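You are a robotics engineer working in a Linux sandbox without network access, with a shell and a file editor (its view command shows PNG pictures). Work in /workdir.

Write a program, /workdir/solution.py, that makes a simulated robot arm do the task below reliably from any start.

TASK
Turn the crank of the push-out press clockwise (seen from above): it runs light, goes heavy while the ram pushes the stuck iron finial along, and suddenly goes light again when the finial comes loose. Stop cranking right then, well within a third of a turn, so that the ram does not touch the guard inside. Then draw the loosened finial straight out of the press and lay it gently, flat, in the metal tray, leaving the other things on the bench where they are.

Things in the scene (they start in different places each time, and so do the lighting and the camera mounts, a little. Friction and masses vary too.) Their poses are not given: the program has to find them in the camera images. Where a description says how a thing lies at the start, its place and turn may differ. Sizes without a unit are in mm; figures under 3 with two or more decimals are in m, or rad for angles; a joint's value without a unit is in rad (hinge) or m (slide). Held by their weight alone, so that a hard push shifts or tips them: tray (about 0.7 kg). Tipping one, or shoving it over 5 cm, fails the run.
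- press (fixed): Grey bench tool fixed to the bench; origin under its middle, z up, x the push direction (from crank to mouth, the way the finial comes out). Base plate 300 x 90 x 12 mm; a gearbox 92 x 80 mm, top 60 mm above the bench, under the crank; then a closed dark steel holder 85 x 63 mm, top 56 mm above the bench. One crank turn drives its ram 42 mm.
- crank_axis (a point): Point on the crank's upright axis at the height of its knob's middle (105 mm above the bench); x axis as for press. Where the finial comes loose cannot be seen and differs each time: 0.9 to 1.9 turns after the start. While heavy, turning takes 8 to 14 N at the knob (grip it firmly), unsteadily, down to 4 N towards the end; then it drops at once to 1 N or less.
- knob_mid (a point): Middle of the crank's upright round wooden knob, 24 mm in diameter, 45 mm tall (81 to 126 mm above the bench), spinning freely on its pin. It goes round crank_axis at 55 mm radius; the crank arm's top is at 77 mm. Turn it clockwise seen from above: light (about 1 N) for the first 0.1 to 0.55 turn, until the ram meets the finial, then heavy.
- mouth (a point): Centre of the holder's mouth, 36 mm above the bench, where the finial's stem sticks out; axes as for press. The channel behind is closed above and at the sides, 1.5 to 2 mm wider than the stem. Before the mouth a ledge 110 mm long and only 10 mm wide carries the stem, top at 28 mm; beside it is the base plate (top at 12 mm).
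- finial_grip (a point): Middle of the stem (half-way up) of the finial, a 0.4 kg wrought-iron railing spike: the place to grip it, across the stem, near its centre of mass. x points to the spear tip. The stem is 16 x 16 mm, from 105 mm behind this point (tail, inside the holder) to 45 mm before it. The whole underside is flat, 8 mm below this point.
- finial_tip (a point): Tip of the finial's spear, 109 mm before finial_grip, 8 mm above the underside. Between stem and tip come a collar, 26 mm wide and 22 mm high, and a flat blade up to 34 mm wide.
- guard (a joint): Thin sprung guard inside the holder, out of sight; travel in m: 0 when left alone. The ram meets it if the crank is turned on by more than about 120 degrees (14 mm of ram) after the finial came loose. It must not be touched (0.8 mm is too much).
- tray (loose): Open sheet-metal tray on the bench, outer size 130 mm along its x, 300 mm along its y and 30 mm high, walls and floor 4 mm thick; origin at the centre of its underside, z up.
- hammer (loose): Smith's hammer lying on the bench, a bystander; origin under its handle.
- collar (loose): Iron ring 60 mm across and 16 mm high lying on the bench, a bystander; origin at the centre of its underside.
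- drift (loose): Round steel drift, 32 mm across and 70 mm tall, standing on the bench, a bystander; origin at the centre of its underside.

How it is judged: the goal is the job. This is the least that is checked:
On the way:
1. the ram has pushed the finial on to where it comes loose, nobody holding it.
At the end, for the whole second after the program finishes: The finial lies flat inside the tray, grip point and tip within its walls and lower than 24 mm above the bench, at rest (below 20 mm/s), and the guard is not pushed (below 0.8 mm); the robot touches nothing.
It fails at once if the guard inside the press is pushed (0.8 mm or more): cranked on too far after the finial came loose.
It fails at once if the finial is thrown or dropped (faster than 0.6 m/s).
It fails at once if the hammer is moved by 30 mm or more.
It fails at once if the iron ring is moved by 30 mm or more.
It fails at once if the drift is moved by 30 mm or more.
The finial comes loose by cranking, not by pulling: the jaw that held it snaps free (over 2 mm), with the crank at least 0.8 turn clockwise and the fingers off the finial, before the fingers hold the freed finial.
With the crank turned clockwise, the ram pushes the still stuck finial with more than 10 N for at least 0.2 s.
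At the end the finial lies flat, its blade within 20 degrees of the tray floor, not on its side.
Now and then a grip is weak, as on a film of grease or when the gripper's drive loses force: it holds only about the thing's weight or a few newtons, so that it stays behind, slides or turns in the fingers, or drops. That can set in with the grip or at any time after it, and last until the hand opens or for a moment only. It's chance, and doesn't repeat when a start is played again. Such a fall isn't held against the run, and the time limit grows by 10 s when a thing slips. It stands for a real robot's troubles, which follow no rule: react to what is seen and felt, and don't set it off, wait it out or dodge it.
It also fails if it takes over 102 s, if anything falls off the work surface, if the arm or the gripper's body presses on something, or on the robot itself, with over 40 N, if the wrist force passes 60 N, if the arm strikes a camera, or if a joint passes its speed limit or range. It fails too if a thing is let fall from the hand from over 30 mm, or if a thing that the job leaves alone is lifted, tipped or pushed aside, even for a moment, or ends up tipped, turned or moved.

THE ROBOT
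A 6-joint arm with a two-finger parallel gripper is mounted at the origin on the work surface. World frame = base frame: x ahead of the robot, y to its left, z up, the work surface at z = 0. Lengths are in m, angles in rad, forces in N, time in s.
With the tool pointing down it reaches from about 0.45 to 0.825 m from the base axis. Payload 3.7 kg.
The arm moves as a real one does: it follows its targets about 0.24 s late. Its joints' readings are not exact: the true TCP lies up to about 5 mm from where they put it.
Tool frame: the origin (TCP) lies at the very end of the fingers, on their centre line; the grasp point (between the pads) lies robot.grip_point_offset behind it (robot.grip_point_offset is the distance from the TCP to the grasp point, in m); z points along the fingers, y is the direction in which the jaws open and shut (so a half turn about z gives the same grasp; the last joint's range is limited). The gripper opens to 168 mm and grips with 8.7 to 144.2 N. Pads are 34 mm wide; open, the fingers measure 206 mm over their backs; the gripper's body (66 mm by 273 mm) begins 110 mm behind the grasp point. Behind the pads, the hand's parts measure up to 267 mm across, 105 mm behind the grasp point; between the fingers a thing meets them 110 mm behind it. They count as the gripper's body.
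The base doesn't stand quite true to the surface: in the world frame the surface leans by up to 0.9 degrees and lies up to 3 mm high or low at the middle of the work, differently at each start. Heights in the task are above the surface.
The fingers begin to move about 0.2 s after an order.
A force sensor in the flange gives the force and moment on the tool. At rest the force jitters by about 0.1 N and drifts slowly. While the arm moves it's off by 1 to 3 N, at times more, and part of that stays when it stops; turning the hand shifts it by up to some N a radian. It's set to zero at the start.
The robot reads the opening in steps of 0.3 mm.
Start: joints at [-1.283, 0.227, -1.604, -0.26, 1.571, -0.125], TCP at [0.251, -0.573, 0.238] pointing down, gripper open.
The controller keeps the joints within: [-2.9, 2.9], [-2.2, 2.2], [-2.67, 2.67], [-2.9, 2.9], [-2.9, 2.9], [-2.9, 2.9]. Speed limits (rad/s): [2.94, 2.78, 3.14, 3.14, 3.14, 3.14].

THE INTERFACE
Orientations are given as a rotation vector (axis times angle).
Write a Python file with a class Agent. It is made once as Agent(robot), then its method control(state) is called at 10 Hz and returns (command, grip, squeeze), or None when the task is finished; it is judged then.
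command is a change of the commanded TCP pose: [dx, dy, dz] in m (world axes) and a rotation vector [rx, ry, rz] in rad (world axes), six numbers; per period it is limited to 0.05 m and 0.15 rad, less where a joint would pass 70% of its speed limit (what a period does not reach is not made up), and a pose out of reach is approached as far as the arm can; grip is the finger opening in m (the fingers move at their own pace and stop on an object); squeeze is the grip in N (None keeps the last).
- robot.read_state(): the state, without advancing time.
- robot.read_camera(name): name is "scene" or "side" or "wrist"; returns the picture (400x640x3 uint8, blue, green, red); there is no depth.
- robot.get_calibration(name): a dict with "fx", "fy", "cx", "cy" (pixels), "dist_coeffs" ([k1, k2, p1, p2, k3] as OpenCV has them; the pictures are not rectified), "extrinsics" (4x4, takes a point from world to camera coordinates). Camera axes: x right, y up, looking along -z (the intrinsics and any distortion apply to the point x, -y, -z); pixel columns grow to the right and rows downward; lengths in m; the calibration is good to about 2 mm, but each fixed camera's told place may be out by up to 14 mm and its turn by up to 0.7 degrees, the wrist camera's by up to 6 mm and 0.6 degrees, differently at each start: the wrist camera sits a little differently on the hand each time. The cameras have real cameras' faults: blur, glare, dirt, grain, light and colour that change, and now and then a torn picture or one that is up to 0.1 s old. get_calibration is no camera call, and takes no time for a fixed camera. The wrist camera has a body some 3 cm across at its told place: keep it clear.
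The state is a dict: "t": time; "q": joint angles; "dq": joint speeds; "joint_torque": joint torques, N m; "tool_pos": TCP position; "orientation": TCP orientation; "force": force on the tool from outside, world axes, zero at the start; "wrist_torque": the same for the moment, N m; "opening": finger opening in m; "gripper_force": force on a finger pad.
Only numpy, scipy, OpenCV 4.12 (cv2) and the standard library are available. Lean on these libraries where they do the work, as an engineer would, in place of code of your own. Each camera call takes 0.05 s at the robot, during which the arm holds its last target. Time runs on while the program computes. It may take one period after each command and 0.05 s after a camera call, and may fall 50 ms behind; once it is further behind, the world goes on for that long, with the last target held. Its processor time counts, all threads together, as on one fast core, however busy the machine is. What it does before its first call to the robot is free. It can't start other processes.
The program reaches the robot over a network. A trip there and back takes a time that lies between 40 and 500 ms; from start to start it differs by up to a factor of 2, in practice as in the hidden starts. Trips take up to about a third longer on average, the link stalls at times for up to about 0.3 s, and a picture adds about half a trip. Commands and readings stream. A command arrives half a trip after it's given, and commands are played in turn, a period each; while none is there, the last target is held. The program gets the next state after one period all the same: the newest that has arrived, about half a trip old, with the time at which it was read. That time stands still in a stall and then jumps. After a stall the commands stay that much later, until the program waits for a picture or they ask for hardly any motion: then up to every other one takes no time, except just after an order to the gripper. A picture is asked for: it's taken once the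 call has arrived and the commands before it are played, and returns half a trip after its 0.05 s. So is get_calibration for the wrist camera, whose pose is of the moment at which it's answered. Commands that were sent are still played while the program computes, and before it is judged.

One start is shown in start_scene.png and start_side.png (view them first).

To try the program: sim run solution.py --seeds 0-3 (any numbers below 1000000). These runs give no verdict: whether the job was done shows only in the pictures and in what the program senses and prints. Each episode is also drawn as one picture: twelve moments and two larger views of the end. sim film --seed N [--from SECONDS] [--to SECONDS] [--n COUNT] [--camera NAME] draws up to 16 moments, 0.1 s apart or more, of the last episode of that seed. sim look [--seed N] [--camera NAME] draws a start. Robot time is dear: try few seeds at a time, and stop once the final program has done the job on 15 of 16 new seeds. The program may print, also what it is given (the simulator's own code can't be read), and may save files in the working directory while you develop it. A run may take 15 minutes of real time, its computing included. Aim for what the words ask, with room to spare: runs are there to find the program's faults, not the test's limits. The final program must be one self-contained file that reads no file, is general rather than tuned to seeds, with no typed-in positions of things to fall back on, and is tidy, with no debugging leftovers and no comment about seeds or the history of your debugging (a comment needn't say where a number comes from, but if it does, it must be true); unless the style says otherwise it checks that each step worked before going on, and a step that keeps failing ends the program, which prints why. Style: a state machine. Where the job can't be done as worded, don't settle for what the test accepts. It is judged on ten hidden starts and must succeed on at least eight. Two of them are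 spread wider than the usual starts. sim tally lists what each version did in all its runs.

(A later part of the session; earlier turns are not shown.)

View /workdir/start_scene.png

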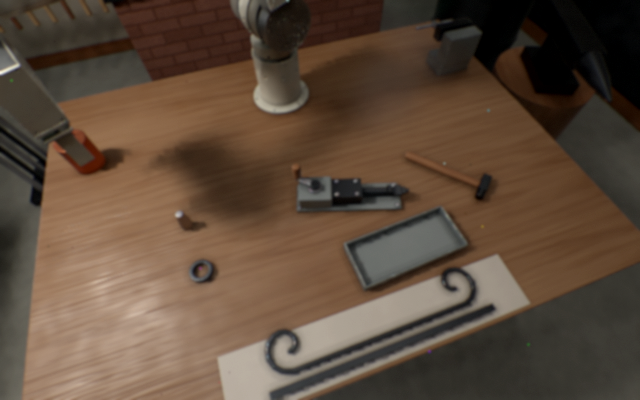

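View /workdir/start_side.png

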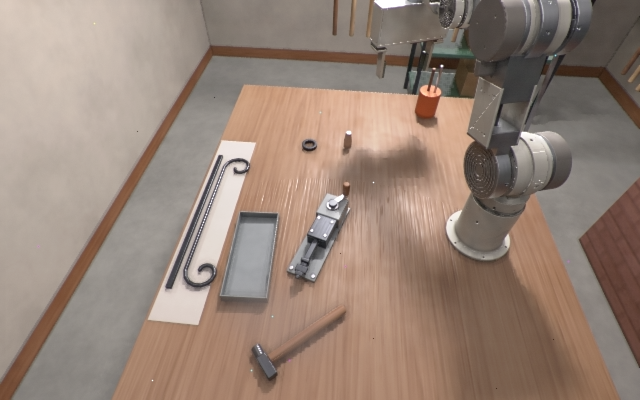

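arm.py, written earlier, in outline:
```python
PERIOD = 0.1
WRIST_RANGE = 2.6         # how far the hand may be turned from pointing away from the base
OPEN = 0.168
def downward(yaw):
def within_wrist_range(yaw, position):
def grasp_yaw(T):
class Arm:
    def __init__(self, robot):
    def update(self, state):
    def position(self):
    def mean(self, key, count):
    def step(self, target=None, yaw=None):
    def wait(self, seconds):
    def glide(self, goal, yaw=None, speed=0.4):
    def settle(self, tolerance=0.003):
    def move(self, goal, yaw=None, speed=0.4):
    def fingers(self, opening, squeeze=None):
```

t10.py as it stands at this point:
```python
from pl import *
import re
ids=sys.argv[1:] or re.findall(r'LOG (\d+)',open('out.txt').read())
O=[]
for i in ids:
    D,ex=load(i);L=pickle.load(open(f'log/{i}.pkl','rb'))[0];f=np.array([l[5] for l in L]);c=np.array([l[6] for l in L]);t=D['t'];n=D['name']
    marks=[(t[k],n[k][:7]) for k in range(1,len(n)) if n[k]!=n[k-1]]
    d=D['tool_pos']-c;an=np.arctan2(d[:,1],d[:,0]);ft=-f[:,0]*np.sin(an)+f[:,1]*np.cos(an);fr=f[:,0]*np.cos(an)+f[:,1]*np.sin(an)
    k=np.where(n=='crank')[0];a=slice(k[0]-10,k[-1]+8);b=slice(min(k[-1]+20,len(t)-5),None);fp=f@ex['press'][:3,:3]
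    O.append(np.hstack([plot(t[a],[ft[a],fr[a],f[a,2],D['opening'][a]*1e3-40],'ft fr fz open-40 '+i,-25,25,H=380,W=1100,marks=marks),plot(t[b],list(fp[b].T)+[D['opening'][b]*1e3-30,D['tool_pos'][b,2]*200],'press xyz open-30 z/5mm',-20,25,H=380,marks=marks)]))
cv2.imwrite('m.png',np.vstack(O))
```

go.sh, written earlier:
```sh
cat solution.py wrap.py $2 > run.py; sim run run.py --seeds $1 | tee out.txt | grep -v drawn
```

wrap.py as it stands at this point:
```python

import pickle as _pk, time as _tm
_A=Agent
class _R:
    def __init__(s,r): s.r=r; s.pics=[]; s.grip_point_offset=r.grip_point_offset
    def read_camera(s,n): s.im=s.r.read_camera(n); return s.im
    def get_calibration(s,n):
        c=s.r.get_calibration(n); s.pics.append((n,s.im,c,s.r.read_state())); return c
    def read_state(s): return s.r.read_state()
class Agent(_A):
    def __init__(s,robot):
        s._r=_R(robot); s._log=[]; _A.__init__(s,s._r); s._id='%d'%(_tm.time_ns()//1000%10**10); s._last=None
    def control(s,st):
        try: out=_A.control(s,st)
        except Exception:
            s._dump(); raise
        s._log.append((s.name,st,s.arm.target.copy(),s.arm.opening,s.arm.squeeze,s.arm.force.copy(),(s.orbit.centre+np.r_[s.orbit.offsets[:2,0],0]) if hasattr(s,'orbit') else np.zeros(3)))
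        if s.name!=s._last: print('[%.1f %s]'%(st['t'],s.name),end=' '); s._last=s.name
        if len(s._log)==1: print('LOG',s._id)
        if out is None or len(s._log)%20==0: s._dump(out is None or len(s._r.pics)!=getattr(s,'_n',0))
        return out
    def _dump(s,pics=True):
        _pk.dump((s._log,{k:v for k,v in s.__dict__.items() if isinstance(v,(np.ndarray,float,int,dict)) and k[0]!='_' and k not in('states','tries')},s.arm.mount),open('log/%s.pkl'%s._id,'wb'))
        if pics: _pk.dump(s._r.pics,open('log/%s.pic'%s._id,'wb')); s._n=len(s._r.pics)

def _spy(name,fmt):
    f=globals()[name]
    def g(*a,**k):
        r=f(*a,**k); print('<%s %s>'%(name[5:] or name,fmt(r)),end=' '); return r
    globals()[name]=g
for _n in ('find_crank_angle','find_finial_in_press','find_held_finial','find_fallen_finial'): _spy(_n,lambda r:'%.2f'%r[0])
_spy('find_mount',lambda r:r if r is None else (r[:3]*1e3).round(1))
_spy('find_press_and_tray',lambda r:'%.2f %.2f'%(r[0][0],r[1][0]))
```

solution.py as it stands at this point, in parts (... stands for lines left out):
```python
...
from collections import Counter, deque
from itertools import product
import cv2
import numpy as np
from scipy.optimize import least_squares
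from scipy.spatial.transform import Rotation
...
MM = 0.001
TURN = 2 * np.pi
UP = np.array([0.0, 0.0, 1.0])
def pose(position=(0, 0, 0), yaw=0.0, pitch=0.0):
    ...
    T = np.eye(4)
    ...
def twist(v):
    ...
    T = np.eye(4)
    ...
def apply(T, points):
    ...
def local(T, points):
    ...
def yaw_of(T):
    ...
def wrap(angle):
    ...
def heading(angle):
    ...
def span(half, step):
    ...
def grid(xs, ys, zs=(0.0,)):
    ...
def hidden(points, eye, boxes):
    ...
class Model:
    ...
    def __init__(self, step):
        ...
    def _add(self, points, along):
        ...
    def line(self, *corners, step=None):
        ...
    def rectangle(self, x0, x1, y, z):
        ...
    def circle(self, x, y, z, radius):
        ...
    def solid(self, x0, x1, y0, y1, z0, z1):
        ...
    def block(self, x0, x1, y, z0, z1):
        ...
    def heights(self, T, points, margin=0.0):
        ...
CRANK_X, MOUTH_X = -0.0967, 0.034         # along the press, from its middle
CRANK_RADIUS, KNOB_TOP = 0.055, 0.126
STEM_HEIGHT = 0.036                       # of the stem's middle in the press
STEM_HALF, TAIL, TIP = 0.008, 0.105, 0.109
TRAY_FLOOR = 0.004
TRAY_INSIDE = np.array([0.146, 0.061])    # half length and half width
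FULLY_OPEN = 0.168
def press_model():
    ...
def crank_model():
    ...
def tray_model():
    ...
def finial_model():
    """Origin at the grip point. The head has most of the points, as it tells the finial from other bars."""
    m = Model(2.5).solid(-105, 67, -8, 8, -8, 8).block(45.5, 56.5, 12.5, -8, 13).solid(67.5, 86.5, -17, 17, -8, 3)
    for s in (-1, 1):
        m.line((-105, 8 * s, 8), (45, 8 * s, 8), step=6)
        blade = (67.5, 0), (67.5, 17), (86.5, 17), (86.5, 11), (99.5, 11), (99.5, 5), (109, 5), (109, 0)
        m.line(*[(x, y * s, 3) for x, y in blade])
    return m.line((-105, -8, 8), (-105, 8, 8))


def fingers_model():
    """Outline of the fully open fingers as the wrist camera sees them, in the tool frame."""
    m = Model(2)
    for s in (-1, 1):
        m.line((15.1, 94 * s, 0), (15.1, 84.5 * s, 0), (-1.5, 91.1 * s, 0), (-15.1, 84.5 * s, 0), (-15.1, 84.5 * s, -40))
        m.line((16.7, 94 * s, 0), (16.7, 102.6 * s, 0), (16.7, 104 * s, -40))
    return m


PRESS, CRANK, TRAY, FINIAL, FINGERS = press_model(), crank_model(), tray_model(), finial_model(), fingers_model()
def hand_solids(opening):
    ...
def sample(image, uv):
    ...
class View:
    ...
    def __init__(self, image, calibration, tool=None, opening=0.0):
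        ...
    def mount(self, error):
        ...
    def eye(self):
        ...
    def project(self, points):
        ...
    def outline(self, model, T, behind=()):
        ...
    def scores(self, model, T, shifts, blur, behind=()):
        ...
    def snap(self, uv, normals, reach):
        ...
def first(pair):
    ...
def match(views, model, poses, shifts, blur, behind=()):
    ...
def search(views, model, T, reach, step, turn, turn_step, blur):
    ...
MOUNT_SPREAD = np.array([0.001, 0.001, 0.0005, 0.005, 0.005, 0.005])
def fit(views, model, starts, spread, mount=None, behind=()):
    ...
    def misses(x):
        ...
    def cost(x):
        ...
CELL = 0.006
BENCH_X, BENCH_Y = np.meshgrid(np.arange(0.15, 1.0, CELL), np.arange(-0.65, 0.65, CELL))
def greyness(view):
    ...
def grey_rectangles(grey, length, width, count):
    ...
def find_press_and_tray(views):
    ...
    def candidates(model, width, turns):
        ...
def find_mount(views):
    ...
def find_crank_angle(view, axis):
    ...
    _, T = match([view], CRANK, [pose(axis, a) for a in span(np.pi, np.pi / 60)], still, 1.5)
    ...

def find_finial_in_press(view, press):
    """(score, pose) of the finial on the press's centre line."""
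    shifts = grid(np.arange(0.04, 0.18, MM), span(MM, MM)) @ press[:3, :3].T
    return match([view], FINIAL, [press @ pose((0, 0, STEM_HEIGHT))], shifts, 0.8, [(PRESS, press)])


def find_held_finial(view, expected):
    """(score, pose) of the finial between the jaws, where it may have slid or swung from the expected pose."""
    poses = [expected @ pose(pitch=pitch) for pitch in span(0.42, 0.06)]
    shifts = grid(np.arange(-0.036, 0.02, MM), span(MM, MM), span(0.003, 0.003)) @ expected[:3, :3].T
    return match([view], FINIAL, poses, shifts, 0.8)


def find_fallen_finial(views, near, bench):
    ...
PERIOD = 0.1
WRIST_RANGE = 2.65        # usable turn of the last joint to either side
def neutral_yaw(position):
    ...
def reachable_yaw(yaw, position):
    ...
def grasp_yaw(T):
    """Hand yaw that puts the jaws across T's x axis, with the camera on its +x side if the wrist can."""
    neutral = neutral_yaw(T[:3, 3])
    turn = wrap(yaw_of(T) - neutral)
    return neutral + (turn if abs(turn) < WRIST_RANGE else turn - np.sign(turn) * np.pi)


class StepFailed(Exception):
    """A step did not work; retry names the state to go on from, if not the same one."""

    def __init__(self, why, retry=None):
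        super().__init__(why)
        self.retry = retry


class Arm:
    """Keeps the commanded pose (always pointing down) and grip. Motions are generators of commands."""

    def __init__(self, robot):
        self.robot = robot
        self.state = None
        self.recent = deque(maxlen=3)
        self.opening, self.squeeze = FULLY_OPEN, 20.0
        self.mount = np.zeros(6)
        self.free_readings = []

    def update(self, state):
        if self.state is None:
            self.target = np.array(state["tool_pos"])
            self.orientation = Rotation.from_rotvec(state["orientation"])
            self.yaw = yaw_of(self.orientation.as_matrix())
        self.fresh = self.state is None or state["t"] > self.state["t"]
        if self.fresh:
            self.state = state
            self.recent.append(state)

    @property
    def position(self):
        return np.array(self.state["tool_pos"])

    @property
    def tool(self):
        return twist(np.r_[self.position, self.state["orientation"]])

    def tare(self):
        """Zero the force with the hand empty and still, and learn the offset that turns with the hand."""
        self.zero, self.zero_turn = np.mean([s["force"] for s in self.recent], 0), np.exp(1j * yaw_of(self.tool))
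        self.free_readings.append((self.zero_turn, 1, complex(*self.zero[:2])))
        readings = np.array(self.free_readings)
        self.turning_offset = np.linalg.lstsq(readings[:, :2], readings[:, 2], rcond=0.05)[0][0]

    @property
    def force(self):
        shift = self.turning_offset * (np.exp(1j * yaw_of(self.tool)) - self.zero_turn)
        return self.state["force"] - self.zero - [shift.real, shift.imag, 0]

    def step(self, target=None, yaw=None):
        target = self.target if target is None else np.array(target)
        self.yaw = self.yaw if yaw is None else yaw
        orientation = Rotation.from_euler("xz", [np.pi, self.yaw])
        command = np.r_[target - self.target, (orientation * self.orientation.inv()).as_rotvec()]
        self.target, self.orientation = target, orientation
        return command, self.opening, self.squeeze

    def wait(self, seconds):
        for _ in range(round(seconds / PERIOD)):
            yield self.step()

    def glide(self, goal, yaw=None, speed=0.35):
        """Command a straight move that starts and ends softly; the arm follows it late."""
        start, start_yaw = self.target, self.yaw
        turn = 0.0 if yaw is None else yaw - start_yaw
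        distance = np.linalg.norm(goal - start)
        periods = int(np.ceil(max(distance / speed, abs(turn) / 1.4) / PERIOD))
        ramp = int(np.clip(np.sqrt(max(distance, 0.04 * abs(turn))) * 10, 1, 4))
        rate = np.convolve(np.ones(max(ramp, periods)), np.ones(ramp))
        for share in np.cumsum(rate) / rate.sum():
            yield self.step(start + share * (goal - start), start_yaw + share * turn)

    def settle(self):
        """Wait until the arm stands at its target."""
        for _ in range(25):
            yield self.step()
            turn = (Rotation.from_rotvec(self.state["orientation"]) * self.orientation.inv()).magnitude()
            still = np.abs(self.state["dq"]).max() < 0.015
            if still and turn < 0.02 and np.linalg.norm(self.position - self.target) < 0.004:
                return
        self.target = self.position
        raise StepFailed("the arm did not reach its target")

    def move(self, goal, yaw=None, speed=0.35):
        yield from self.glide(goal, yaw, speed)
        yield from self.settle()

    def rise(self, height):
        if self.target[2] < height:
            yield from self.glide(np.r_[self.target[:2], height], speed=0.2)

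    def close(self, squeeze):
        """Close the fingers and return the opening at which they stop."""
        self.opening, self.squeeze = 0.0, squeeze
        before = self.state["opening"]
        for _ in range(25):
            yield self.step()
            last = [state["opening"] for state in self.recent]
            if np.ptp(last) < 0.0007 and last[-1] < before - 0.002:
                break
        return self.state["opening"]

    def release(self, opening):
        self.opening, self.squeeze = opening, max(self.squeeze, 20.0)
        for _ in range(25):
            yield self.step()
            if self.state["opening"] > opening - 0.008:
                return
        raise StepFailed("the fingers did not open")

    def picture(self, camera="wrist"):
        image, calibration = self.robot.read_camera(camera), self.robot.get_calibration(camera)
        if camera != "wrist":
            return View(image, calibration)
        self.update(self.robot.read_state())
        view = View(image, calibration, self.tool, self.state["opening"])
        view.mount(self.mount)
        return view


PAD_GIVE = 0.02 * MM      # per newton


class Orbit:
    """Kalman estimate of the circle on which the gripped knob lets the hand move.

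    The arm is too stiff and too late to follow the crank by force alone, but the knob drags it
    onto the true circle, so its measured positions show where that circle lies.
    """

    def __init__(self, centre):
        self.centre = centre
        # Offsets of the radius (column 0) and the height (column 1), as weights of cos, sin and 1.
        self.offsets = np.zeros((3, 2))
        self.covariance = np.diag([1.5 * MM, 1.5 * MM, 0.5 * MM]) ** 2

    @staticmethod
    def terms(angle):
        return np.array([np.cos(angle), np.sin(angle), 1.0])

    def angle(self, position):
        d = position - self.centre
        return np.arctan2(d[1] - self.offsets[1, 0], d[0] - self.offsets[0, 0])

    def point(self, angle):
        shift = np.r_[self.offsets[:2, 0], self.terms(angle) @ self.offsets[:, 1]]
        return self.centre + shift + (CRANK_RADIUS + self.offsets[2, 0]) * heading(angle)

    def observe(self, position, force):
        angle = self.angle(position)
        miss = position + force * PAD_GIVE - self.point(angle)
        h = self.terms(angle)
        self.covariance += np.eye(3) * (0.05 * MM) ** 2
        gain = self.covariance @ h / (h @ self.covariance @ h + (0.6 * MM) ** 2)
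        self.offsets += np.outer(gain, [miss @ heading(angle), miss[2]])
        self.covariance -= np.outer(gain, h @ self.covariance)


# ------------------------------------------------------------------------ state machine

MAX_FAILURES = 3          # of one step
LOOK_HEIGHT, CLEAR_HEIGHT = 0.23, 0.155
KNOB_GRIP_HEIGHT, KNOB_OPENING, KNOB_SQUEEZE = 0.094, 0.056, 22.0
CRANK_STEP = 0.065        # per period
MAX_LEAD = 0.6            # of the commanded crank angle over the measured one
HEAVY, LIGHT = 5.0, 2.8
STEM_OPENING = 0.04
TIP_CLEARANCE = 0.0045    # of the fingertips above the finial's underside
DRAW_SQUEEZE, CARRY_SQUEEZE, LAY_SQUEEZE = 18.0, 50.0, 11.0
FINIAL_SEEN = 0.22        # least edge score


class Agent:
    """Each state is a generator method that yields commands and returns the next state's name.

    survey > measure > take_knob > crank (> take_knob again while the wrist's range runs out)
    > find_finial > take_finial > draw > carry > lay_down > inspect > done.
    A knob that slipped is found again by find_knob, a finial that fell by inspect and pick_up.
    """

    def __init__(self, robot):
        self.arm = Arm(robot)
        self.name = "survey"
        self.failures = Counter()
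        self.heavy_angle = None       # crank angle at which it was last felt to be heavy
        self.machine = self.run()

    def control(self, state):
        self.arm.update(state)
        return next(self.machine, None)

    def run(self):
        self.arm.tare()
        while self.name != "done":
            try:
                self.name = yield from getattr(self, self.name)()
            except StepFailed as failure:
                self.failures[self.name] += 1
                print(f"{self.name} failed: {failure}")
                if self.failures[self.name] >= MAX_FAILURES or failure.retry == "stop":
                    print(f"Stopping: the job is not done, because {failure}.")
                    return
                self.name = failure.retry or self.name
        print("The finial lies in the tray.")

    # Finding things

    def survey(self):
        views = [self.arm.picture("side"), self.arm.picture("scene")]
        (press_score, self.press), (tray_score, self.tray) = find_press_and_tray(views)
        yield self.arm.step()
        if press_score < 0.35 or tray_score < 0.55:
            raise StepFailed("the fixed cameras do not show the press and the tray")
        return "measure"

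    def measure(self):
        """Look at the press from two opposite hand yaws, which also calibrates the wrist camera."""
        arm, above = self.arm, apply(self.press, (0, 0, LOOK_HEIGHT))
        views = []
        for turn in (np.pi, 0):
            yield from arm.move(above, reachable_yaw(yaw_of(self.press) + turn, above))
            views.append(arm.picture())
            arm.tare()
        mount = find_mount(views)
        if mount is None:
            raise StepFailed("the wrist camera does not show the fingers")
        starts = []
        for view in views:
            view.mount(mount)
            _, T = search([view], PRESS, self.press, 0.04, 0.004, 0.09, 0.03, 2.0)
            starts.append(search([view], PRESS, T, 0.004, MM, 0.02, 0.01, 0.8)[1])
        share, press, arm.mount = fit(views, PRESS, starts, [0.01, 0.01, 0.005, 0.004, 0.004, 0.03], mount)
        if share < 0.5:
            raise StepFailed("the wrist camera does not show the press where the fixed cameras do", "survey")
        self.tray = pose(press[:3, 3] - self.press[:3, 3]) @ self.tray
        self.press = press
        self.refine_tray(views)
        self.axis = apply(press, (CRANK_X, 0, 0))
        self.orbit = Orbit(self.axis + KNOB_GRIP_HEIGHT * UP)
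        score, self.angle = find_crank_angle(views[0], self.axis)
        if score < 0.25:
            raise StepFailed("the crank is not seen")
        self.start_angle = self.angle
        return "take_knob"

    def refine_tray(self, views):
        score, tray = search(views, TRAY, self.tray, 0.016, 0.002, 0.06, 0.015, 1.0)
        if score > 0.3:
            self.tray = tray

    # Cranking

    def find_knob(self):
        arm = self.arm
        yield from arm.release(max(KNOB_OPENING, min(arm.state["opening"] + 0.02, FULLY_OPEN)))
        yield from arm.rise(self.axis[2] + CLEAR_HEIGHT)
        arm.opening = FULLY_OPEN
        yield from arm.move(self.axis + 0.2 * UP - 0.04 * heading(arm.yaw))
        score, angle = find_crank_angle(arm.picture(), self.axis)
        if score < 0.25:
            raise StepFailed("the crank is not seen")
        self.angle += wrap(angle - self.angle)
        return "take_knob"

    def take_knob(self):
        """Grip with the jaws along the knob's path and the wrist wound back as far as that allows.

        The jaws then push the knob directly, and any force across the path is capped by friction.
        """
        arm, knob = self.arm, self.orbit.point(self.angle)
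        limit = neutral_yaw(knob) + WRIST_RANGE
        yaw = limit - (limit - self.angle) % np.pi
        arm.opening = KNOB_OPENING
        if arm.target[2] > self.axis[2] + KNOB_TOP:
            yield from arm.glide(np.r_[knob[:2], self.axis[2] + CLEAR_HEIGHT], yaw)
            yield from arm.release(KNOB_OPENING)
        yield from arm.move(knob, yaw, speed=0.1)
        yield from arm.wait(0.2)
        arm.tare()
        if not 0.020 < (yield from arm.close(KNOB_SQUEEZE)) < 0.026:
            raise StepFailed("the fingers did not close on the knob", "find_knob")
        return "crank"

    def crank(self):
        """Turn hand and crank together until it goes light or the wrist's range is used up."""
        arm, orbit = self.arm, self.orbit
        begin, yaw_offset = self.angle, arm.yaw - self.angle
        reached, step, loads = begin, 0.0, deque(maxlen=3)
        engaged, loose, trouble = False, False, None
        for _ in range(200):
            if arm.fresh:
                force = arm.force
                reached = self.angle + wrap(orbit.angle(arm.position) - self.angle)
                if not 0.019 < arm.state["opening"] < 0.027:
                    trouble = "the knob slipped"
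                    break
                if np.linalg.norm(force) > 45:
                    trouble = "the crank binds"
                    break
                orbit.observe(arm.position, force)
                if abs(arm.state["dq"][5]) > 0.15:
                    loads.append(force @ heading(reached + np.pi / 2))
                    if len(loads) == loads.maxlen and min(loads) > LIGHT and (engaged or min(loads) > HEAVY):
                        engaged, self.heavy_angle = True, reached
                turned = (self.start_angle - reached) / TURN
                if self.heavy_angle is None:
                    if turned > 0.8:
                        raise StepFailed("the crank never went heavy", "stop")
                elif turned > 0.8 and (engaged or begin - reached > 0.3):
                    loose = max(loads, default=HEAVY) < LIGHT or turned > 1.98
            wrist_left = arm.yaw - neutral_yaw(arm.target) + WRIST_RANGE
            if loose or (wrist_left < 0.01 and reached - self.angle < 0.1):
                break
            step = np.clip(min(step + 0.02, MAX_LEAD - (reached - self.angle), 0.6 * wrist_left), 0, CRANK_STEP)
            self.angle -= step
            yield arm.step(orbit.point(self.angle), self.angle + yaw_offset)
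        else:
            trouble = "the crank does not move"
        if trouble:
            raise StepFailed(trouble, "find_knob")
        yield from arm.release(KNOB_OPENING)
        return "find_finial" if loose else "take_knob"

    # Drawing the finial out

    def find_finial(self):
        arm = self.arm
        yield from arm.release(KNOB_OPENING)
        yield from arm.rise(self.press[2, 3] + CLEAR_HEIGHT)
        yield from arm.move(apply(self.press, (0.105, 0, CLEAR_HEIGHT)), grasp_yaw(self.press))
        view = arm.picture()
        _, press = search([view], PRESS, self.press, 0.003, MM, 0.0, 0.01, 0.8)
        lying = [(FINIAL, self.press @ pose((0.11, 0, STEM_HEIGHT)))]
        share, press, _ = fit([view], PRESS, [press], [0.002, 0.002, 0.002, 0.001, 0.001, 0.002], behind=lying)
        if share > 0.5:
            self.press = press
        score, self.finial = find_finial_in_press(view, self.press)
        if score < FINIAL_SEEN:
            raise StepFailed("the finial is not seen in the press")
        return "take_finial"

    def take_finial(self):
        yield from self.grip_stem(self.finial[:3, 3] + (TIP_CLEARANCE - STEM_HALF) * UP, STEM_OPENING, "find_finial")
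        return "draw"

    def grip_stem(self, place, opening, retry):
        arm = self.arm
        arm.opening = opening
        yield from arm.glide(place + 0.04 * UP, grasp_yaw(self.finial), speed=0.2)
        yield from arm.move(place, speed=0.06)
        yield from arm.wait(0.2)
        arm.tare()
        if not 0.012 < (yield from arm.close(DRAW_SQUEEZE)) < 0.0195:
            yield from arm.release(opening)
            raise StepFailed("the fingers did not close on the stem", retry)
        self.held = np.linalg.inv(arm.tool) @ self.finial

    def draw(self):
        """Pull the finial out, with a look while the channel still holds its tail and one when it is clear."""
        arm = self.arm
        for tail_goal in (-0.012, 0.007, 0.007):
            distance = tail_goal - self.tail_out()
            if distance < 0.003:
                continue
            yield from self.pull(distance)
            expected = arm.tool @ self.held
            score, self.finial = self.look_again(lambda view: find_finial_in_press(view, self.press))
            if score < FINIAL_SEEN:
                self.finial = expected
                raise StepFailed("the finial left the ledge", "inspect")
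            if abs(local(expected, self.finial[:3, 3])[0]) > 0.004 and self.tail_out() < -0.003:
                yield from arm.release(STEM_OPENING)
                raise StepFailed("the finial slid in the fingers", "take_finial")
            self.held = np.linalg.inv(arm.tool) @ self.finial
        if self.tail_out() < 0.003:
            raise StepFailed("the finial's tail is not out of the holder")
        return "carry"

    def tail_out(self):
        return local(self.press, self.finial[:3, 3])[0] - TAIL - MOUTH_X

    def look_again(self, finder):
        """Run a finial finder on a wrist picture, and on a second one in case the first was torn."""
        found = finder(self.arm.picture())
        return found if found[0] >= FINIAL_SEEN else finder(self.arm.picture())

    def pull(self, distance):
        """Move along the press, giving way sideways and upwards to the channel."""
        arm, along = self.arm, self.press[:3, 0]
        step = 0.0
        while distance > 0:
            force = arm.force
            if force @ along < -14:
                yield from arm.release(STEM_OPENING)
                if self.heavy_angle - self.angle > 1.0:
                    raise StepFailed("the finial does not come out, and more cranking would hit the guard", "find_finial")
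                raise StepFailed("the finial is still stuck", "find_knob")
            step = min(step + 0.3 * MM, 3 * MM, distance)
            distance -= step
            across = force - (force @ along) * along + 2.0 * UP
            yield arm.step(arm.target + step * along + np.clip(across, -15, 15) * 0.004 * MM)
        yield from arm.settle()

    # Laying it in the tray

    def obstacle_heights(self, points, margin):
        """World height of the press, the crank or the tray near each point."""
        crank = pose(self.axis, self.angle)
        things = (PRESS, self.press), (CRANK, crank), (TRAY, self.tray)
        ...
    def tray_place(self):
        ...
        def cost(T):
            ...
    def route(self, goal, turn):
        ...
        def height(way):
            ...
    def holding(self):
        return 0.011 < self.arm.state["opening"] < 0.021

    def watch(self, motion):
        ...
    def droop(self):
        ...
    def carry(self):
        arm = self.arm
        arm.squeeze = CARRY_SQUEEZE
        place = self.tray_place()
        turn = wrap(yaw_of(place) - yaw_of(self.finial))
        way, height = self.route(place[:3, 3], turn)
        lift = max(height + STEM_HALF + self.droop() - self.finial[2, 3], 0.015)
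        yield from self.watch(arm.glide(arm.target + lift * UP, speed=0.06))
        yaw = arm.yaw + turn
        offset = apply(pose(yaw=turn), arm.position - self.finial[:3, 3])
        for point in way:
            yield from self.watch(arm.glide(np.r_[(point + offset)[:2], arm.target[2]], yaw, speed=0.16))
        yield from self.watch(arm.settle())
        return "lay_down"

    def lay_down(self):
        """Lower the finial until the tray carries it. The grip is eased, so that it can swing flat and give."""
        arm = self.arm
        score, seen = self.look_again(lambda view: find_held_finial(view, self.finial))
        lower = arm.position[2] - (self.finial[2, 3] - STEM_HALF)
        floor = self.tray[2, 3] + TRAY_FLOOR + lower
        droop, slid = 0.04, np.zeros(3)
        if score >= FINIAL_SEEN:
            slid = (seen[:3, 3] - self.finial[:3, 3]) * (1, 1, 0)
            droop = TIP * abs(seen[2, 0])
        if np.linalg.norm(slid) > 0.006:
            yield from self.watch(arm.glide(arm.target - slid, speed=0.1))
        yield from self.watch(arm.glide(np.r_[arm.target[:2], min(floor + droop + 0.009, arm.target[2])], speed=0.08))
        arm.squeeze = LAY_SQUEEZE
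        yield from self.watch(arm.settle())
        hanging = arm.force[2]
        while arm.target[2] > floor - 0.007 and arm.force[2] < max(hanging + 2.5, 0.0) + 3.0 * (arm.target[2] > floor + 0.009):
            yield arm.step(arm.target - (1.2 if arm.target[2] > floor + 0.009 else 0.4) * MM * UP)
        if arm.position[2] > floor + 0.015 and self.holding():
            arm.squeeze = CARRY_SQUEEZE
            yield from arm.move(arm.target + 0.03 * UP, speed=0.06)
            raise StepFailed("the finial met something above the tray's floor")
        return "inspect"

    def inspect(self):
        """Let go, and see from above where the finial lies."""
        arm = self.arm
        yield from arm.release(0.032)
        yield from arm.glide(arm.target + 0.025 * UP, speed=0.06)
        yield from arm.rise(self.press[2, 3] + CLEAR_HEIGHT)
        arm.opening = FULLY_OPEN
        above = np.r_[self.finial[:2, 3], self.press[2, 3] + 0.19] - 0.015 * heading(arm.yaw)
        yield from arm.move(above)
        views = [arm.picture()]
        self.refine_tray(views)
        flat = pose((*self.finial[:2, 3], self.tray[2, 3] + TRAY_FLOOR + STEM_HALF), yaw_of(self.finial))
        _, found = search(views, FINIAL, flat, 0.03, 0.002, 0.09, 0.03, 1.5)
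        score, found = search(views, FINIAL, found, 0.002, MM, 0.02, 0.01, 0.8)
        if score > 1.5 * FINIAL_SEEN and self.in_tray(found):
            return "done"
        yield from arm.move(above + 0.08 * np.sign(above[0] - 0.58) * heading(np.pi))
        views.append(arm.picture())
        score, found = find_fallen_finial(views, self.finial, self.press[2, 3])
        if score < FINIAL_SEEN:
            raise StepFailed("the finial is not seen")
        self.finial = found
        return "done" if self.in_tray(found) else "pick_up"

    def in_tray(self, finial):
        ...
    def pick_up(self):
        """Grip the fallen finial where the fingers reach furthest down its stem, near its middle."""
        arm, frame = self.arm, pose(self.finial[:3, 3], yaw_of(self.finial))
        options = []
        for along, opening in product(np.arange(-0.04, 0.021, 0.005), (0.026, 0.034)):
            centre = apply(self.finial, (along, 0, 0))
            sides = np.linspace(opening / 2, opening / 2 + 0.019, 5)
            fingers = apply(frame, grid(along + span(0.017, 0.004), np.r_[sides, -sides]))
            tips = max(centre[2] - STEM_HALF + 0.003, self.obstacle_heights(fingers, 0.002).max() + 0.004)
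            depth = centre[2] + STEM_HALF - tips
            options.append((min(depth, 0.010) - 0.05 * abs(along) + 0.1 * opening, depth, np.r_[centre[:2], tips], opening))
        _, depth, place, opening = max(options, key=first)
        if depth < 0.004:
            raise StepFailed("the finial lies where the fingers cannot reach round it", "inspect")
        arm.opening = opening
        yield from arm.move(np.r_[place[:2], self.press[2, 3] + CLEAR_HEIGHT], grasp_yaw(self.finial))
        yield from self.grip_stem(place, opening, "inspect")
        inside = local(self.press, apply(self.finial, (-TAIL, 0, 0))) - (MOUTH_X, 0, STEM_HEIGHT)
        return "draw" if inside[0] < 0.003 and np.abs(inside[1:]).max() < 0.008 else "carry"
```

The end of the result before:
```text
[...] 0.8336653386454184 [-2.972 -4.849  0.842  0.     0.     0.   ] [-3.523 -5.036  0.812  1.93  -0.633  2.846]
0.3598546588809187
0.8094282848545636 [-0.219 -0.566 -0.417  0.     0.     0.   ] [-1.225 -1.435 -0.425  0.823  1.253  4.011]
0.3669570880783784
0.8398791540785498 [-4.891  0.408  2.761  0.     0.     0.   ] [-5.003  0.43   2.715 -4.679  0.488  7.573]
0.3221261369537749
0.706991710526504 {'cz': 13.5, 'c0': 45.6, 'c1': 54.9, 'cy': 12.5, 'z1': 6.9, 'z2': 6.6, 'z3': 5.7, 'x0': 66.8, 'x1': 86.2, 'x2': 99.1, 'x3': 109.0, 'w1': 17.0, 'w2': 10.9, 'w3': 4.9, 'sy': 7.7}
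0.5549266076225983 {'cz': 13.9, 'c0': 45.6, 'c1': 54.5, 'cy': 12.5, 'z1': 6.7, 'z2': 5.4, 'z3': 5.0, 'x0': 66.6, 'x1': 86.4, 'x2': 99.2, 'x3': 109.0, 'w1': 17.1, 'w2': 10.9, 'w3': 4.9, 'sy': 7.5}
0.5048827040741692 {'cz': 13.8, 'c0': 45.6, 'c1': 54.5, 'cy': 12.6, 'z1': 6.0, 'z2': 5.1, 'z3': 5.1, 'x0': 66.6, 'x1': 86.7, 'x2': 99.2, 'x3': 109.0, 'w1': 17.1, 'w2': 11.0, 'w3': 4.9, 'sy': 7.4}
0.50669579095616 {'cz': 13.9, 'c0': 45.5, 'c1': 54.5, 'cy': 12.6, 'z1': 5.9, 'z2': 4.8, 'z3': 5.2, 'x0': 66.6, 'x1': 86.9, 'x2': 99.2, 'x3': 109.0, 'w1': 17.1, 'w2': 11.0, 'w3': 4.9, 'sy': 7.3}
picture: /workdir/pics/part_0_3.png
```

```bash
cd /workdir; python3 - <<'E'
s=open('solution.py').read()
def rep(a,b):
    global s
    assert s.count(a)==1,a
    s=s.replace(a,b)
def between(a,b,new):
    global s
    i=s.index(a);j=s.index(b,i);s=s[:i]+new+s[j:]
between("    m = Model(2.5).solid(-105","def fingers_model",'''    m = Model(2.5).solid(-105, 67, -7.5, 7.5, -8, 8).block(45.5, 54.5, 12.5, -8, 14).solid(67, 87, -17, 17, -8, 5.5)
    for s in (-1, 1):
        m.line((-105, 7.5 * s, 8), (45, 7.5 * s, 8), step=6)
        blade = (67, 8), (67, 17), (87, 17), (87, 11), (99, 11), (99, 5), (109, 5), (109, 0)
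        m.line(*[(x, y * s, 5.5) for x, y in blade])
    return m.line((-105, -7.5, 8), (-105, 7.5, 8))


''')
between("    shifts = grid(np.arange(0.04, 0.18","def find_held",'''    poses = [press @ pose((x, 0, STEM_HEIGHT)) for x in np.arange(0.06, 0.17, 0.02)]
    shifts = grid(span(0.01, MM), span(2 * MM, MM)) @ press[:3, :3].T
    return match([view], FINIAL, poses, shifts, 0.8, [(PRESS, press)])


''')
rep("""HEAVY, LIGHT = 5.0, 2.8
""","""HEAVY, LIGHT = 5.0, 2.8   # force along the knob's path
CRANK_SPRING = 22.0       # force at the knob per rad by which the drive is wound up
FIRST_SLACK = 1.9         # the jaws may start this far askew, as the first part of the turn is light
""")
rep("DRAW_SQUEEZE, CARRY_SQUEEZE, LAY_SQUEEZE = 18.0, 50.0, 11.0","STEM_SQUEEZE, LAY_SQUEEZE = 20.0, 10.0")
between("        arm, knob = self.arm, self.orbit.point(self.angle)","    # Drawing the finial out",'''        arm, knob = self.arm, self.orbit.point(self.angle)
        limit = neutral_yaw(knob) + WRIST_RANGE + FIRST_SLACK * (self.start_angle - self.angle < 0.1)
        self.yaw_offset = np.pi * np.floor((limit - self.angle) / np.pi)
        arm.opening = KNOB_OPENING
        if arm.target[2] > self.axis[2] + KNOB_TOP:
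            yield from arm.glide(np.r_[knob[:2], self.axis[2] + CLEAR_HEIGHT], self.crank_yaw())
            yield from arm.move(knob, speed=0.1)
            yield from arm.wait(0.2)
        else:
            yield from arm.move(knob, self.crank_yaw())
        if np.linalg.norm(arm.force) < 2.5:
            arm.tare()
        if not 0.020 < (yield from arm.close(KNOB_SQUEEZE)) < 0.026:
            raise StepFailed("the fingers did not close on the knob", "find_knob")
        return "crank"

    def crank_yaw(self):
        return min(self.angle + self.yaw_offset, neutral_yaw(self.orbit.point(self.angle)) + WRIST_RANGE)

    def turn(self, step):
        """Command to turn crank and hand clockwise by step."""
        self.angle -= step
        return self.arm.step(self.orbit.point(self.angle), self.crank_yaw())

    def crank(self):
        """Turn until the crank goes light or the wrist's range is used up."""
        arm, orbit = self.arm, self.orbit
        reached, step, loads, engaged = self.angle, 0.0, [0.0] * 8, False
        for _ in range(200):
            if arm.fresh:
                force = arm.force
                if not 0.019 < arm.state["opening"] < 0.027:
                    raise StepFailed("the knob slipped", "find_knob")
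                if np.linalg.norm(force) > 45:
                    raise StepFailed("the crank binds", "find_knob")
                orbit.observe(arm.position, force)
                reached = self.angle + wrap(orbit.angle(arm.position) - self.angle)
                turned = (self.start_angle - reached) / TURN
                loads.append(force @ heading(reached + np.pi / 2))
                light = max(LIGHT, 0.42 * np.median(loads[-8:-3]))
                if min(loads[-3:]) > (light if engaged else HEAVY):
                    engaged, self.heavy_angle = True, min(reached, self.heavy_angle)
                if turned > 0.8:
                    if self.heavy_angle > self.start_angle:
                        raise StepFailed("the crank never went heavy", "stop")
                    past_heavy = engaged or (len(loads) > 11 and reached < self.heavy_angle - 0.1)
                    if (past_heavy and max(loads[-3:]) < light) or turned > 1.98:
                        yield from arm.release(KNOB_OPENING)
                        return "find_finial"
                wrist_left = arm.yaw - neutral_yaw(arm.target) + WRIST_RANGE
                if wrist_left < 0.02 and reached - self.angle < 0.12 and (loads[-1] > light or turned <= 0.8 or not past_heavy):
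                    self.wound_up = max(np.mean(loads[-3:]), 0) / CRANK_SPRING
                    return "unwind"
            wrist_left = arm.yaw - neutral_yaw(arm.target) + WRIST_RANGE
            step = np.clip(min(step + 0.02, MAX_LEAD - (reached - self.angle), 0.6 * wrist_left), 0, CRANK_STEP)
            yield self.turn(step)
        raise StepFailed("the crank does not move", "find_knob")

    def unwind(self):
        """Let the springy drive relax before letting go, so that the knob stays between the fingers."""
        periods = int(self.wound_up / CRANK_STEP) + 1
        for _ in range(periods):
            yield self.turn(-self.wound_up / periods)
        yield from self.arm.release(KNOB_OPENING)
        return "take_knob"

''')
rep("self.heavy_angle = None       # crank angle at which it was last felt to be heavy","self.heavy_angle = np.inf     # furthest crank angle at which it was felt to be heavy")
rep("""    survey > measure > take_knob > crank (> take_knob again while the wrist's range runs out)""","""    survey > measure > take_knob > crank (> unwind > take_knob whenever the wrist's range runs out)""")
rep("arm.close(DRAW_SQUEEZE)","arm.close(STEM_SQUEEZE)")
between("        arm, along = self.arm, self.press[:3, 0]","    # Laying it",'''        arm, along = self.arm, self.press[:3, 0]
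        strain = arm.position + arm.force * PAD_GIVE - arm.target
        yield arm.step(arm.target + strain - (strain @ along) * along)
        step = 0.0
        while distance > 0:
            force = arm.force
            if force @ along < -15:
                yield from arm.release(STEM_OPENING)
                raise StepFailed("the finial is still stuck", "find_knob")
            step = min(step + 0.4 * MM, 3 * MM, distance)
            distance -= step
            across = force - (force @ along) * along + 2.0 * UP
            yield arm.step(arm.target + step * along + np.clip(across, -15, 15) * 0.004 * MM)
        yield from arm.settle()

''')
rep("return 0.011 < self.arm.state[\"opening\"] < 0.021","return self.arm.state[\"opening\"] > 0.011")
rep("""        arm.squeeze = CARRY_SQUEEZE
        place""","        place")
rep("""        yield from self.watch(arm.glide(arm.target + lift * UP, speed=0.06))
""","""        start = arm.target
        for command in self.watch(arm.glide(start + lift * UP, speed=0.06)):
            yield command
            if arm.force[2] < -12:
                yield from arm.move(start, speed=0.06)
                raise StepFailed("the finial is caught", "inspect")
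""")
rep("arm.squeeze = CARRY_SQUEEZE","arm.squeeze = STEM_SQUEEZE")
rep("""            droop = TIP * abs(seen[2, 0])
""","""            droop = TIP * abs(seen[2, 0])
        elif arm.force[2] > -1.5:
            raise StepFailed("the finial is neither seen nor felt in the hand", "inspect")
""")
rep("""        return "done" if self.in_tray(found) else "pick_up"
""","""        tail = local(self.press, apply(found, (-TAIL, 0, 0))) - (MOUTH_X, 0, STEM_HEIGHT)
        if tail[0] < 0.002 and abs(tail[1]) < 0.01 and abs(tail[2]) < 0.02:
            return "find_finial"
        return "done" if self.in_tray(found) else "pick_up"
""")
between("        inside = local(self.press, apply(self.finial","else \"carry\"","        return ")
rep('return else "carry"','return "carry"')
open('solution.py','w').write(s)
w=open('wrap.py').read()
w=w.replace("s._last=s.name\n","""s._last=s.name
        if s.name=='lay_down' and not hasattr(s,'_c') and s.arm.force[2]>0 : s._c=1; print('{contact %.1f slope %.1f}'%((s.finial[2,3]-.012-s.tray[2,3])*1e3,1e3*s.orbit.offsets[:2,1]@(s.finial[:2,3]-s.press[:2,3])/.055),end=' ')
        if s.name=='find_finial' and not hasattr(s,'_o'): s._o=1; print('{turns %.2f over %.0f deg, orbit %s}'%((s.start_angle-s.heavy_angle)/TURN,np.degrees(s.heavy_angle-s.angle),(s.orbit.offsets[:,0]*1e3).round(1)),end=' ')
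""")
open('wrap.py','w').write(w)
E
sh go.sh 0-3; python3 t10.py
```

View /workdir/m.png

```text
seed 0: ran (64.56 s, 0.82 s of it while the program computed)
  peaks (forces smoothed over 0.04 s; joint_speed as a share of its limit): {'wrist_N': 24.96, 'joint_speed': 0.54}
  printed:
    <press_and_tray 0.78 1.00> [0.0 survey] LOG 2109366433
    [0.8 measure] <mount [-3.5  0.7  0.4]> <crank_angle 0.56> [7.2 take_knob] [11.2 crank] [21.9 unwind] [23.5 take_knob] [27.9 crank] [34.1 unwind] [35.6 take_knob] [39.8 crank] [43.0 find_finial] {turns 1.67 over 27 deg, orbit [ 0.5 -0.4  0.7]} <finial_in_press 0.23> [46.4 take_finial] [49.7 draw] <finial_in_press 0.52> [51.0 carry] <held_finial 0.75> [55.2 lay_down] [60.1 inspect] The finial lies in the tray.
    [62.8 done] 
seed 1: ran (48.65 s, 0.79 s of it while the program computed)
  peaks (forces smoothed over 0.04 s; joint_speed as a share of its limit): {'wrist_N': 25.41, 'joint_speed': 0.5}
  printed:
    <press_and_tray 0.78 1.06> [0.0 survey] LOG 2109419918
    [0.7 measure] <mount [-2.9 -4.8  0.7]> <crank_angle 0.68> [7.5 take_knob] [11.3 crank] [22.3 find_finial] {turns 0.99 over 25 deg, orbit [1.7 0.2 0.7]} <finial_in_press 0.47> [27.0 take_finial] [30.3 draw] <finial_in_press 0.60> <finial_in_press 0.60> <finial_in_press 0.61> [34.8 carry] <held_finial 0.68> [39.2 lay_down] [44.1 inspect] The finial lies in the tray.
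    [46.9 done] 
seed 2: ran (60.39 s, 0.75 s of it while the program computed)
  peaks (forces smoothed over 0.04 s; joint_speed as a share of its limit): {'wrist_N': 28.12, 'joint_speed': 0.57}
  printed:
    <press_and_tray 0.77 1.03> [0.0 survey] LOG 2109418138
    [1.0 measure] <mount [-4.9  0.6  2.8]> <crank_angle 0.56> [7.8 take_knob] [12.2 crank] [23.4 unwind] [25.1 take_knob] [29.4 crank] [36.3 find_finial] {turns 1.54 over 26 deg, orbit [ 1.6 -1.5  1.4]} <finial_in_press 0.32> [41.0 take_finial] [44.3 draw] <finial_in_press 0.54> [45.7 carry] <held_finial 0.76> [50.2 lay_down] [55.4 inspect] The finial lies in the tray.
    [58.5 done] 
seed 3: ran (45.15 s, 0.7 s of it while the program computed)
  peaks (forces smoothed over 0.04 s; joint_speed as a share of its limit): {'wrist_N': 24.76, 'joint_speed': 0.46}
  printed:
    <press_and_tray 0.69 1.06> [0.0 survey] LOG 2109314344
    [0.8 measure] <mount [-0.2 -0.5 -0.3]> <crank_angle 0.67> [7.1 take_knob] [11.1 crank] [22.6 find_finial] {turns 1.02 over 24 deg, orbit [-0.5  0.5  0.3]} <finial_in_press 0.38> [27.7 take_finial] [30.9 draw] <finial_in_press 0.61> <finial_in_press 0.63> [34.4 carry] <held_finial 0.66> [37.2 lay_down] [40.5 inspect] The finial lies in the tray.
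    [43.3 done] 
4 run
```

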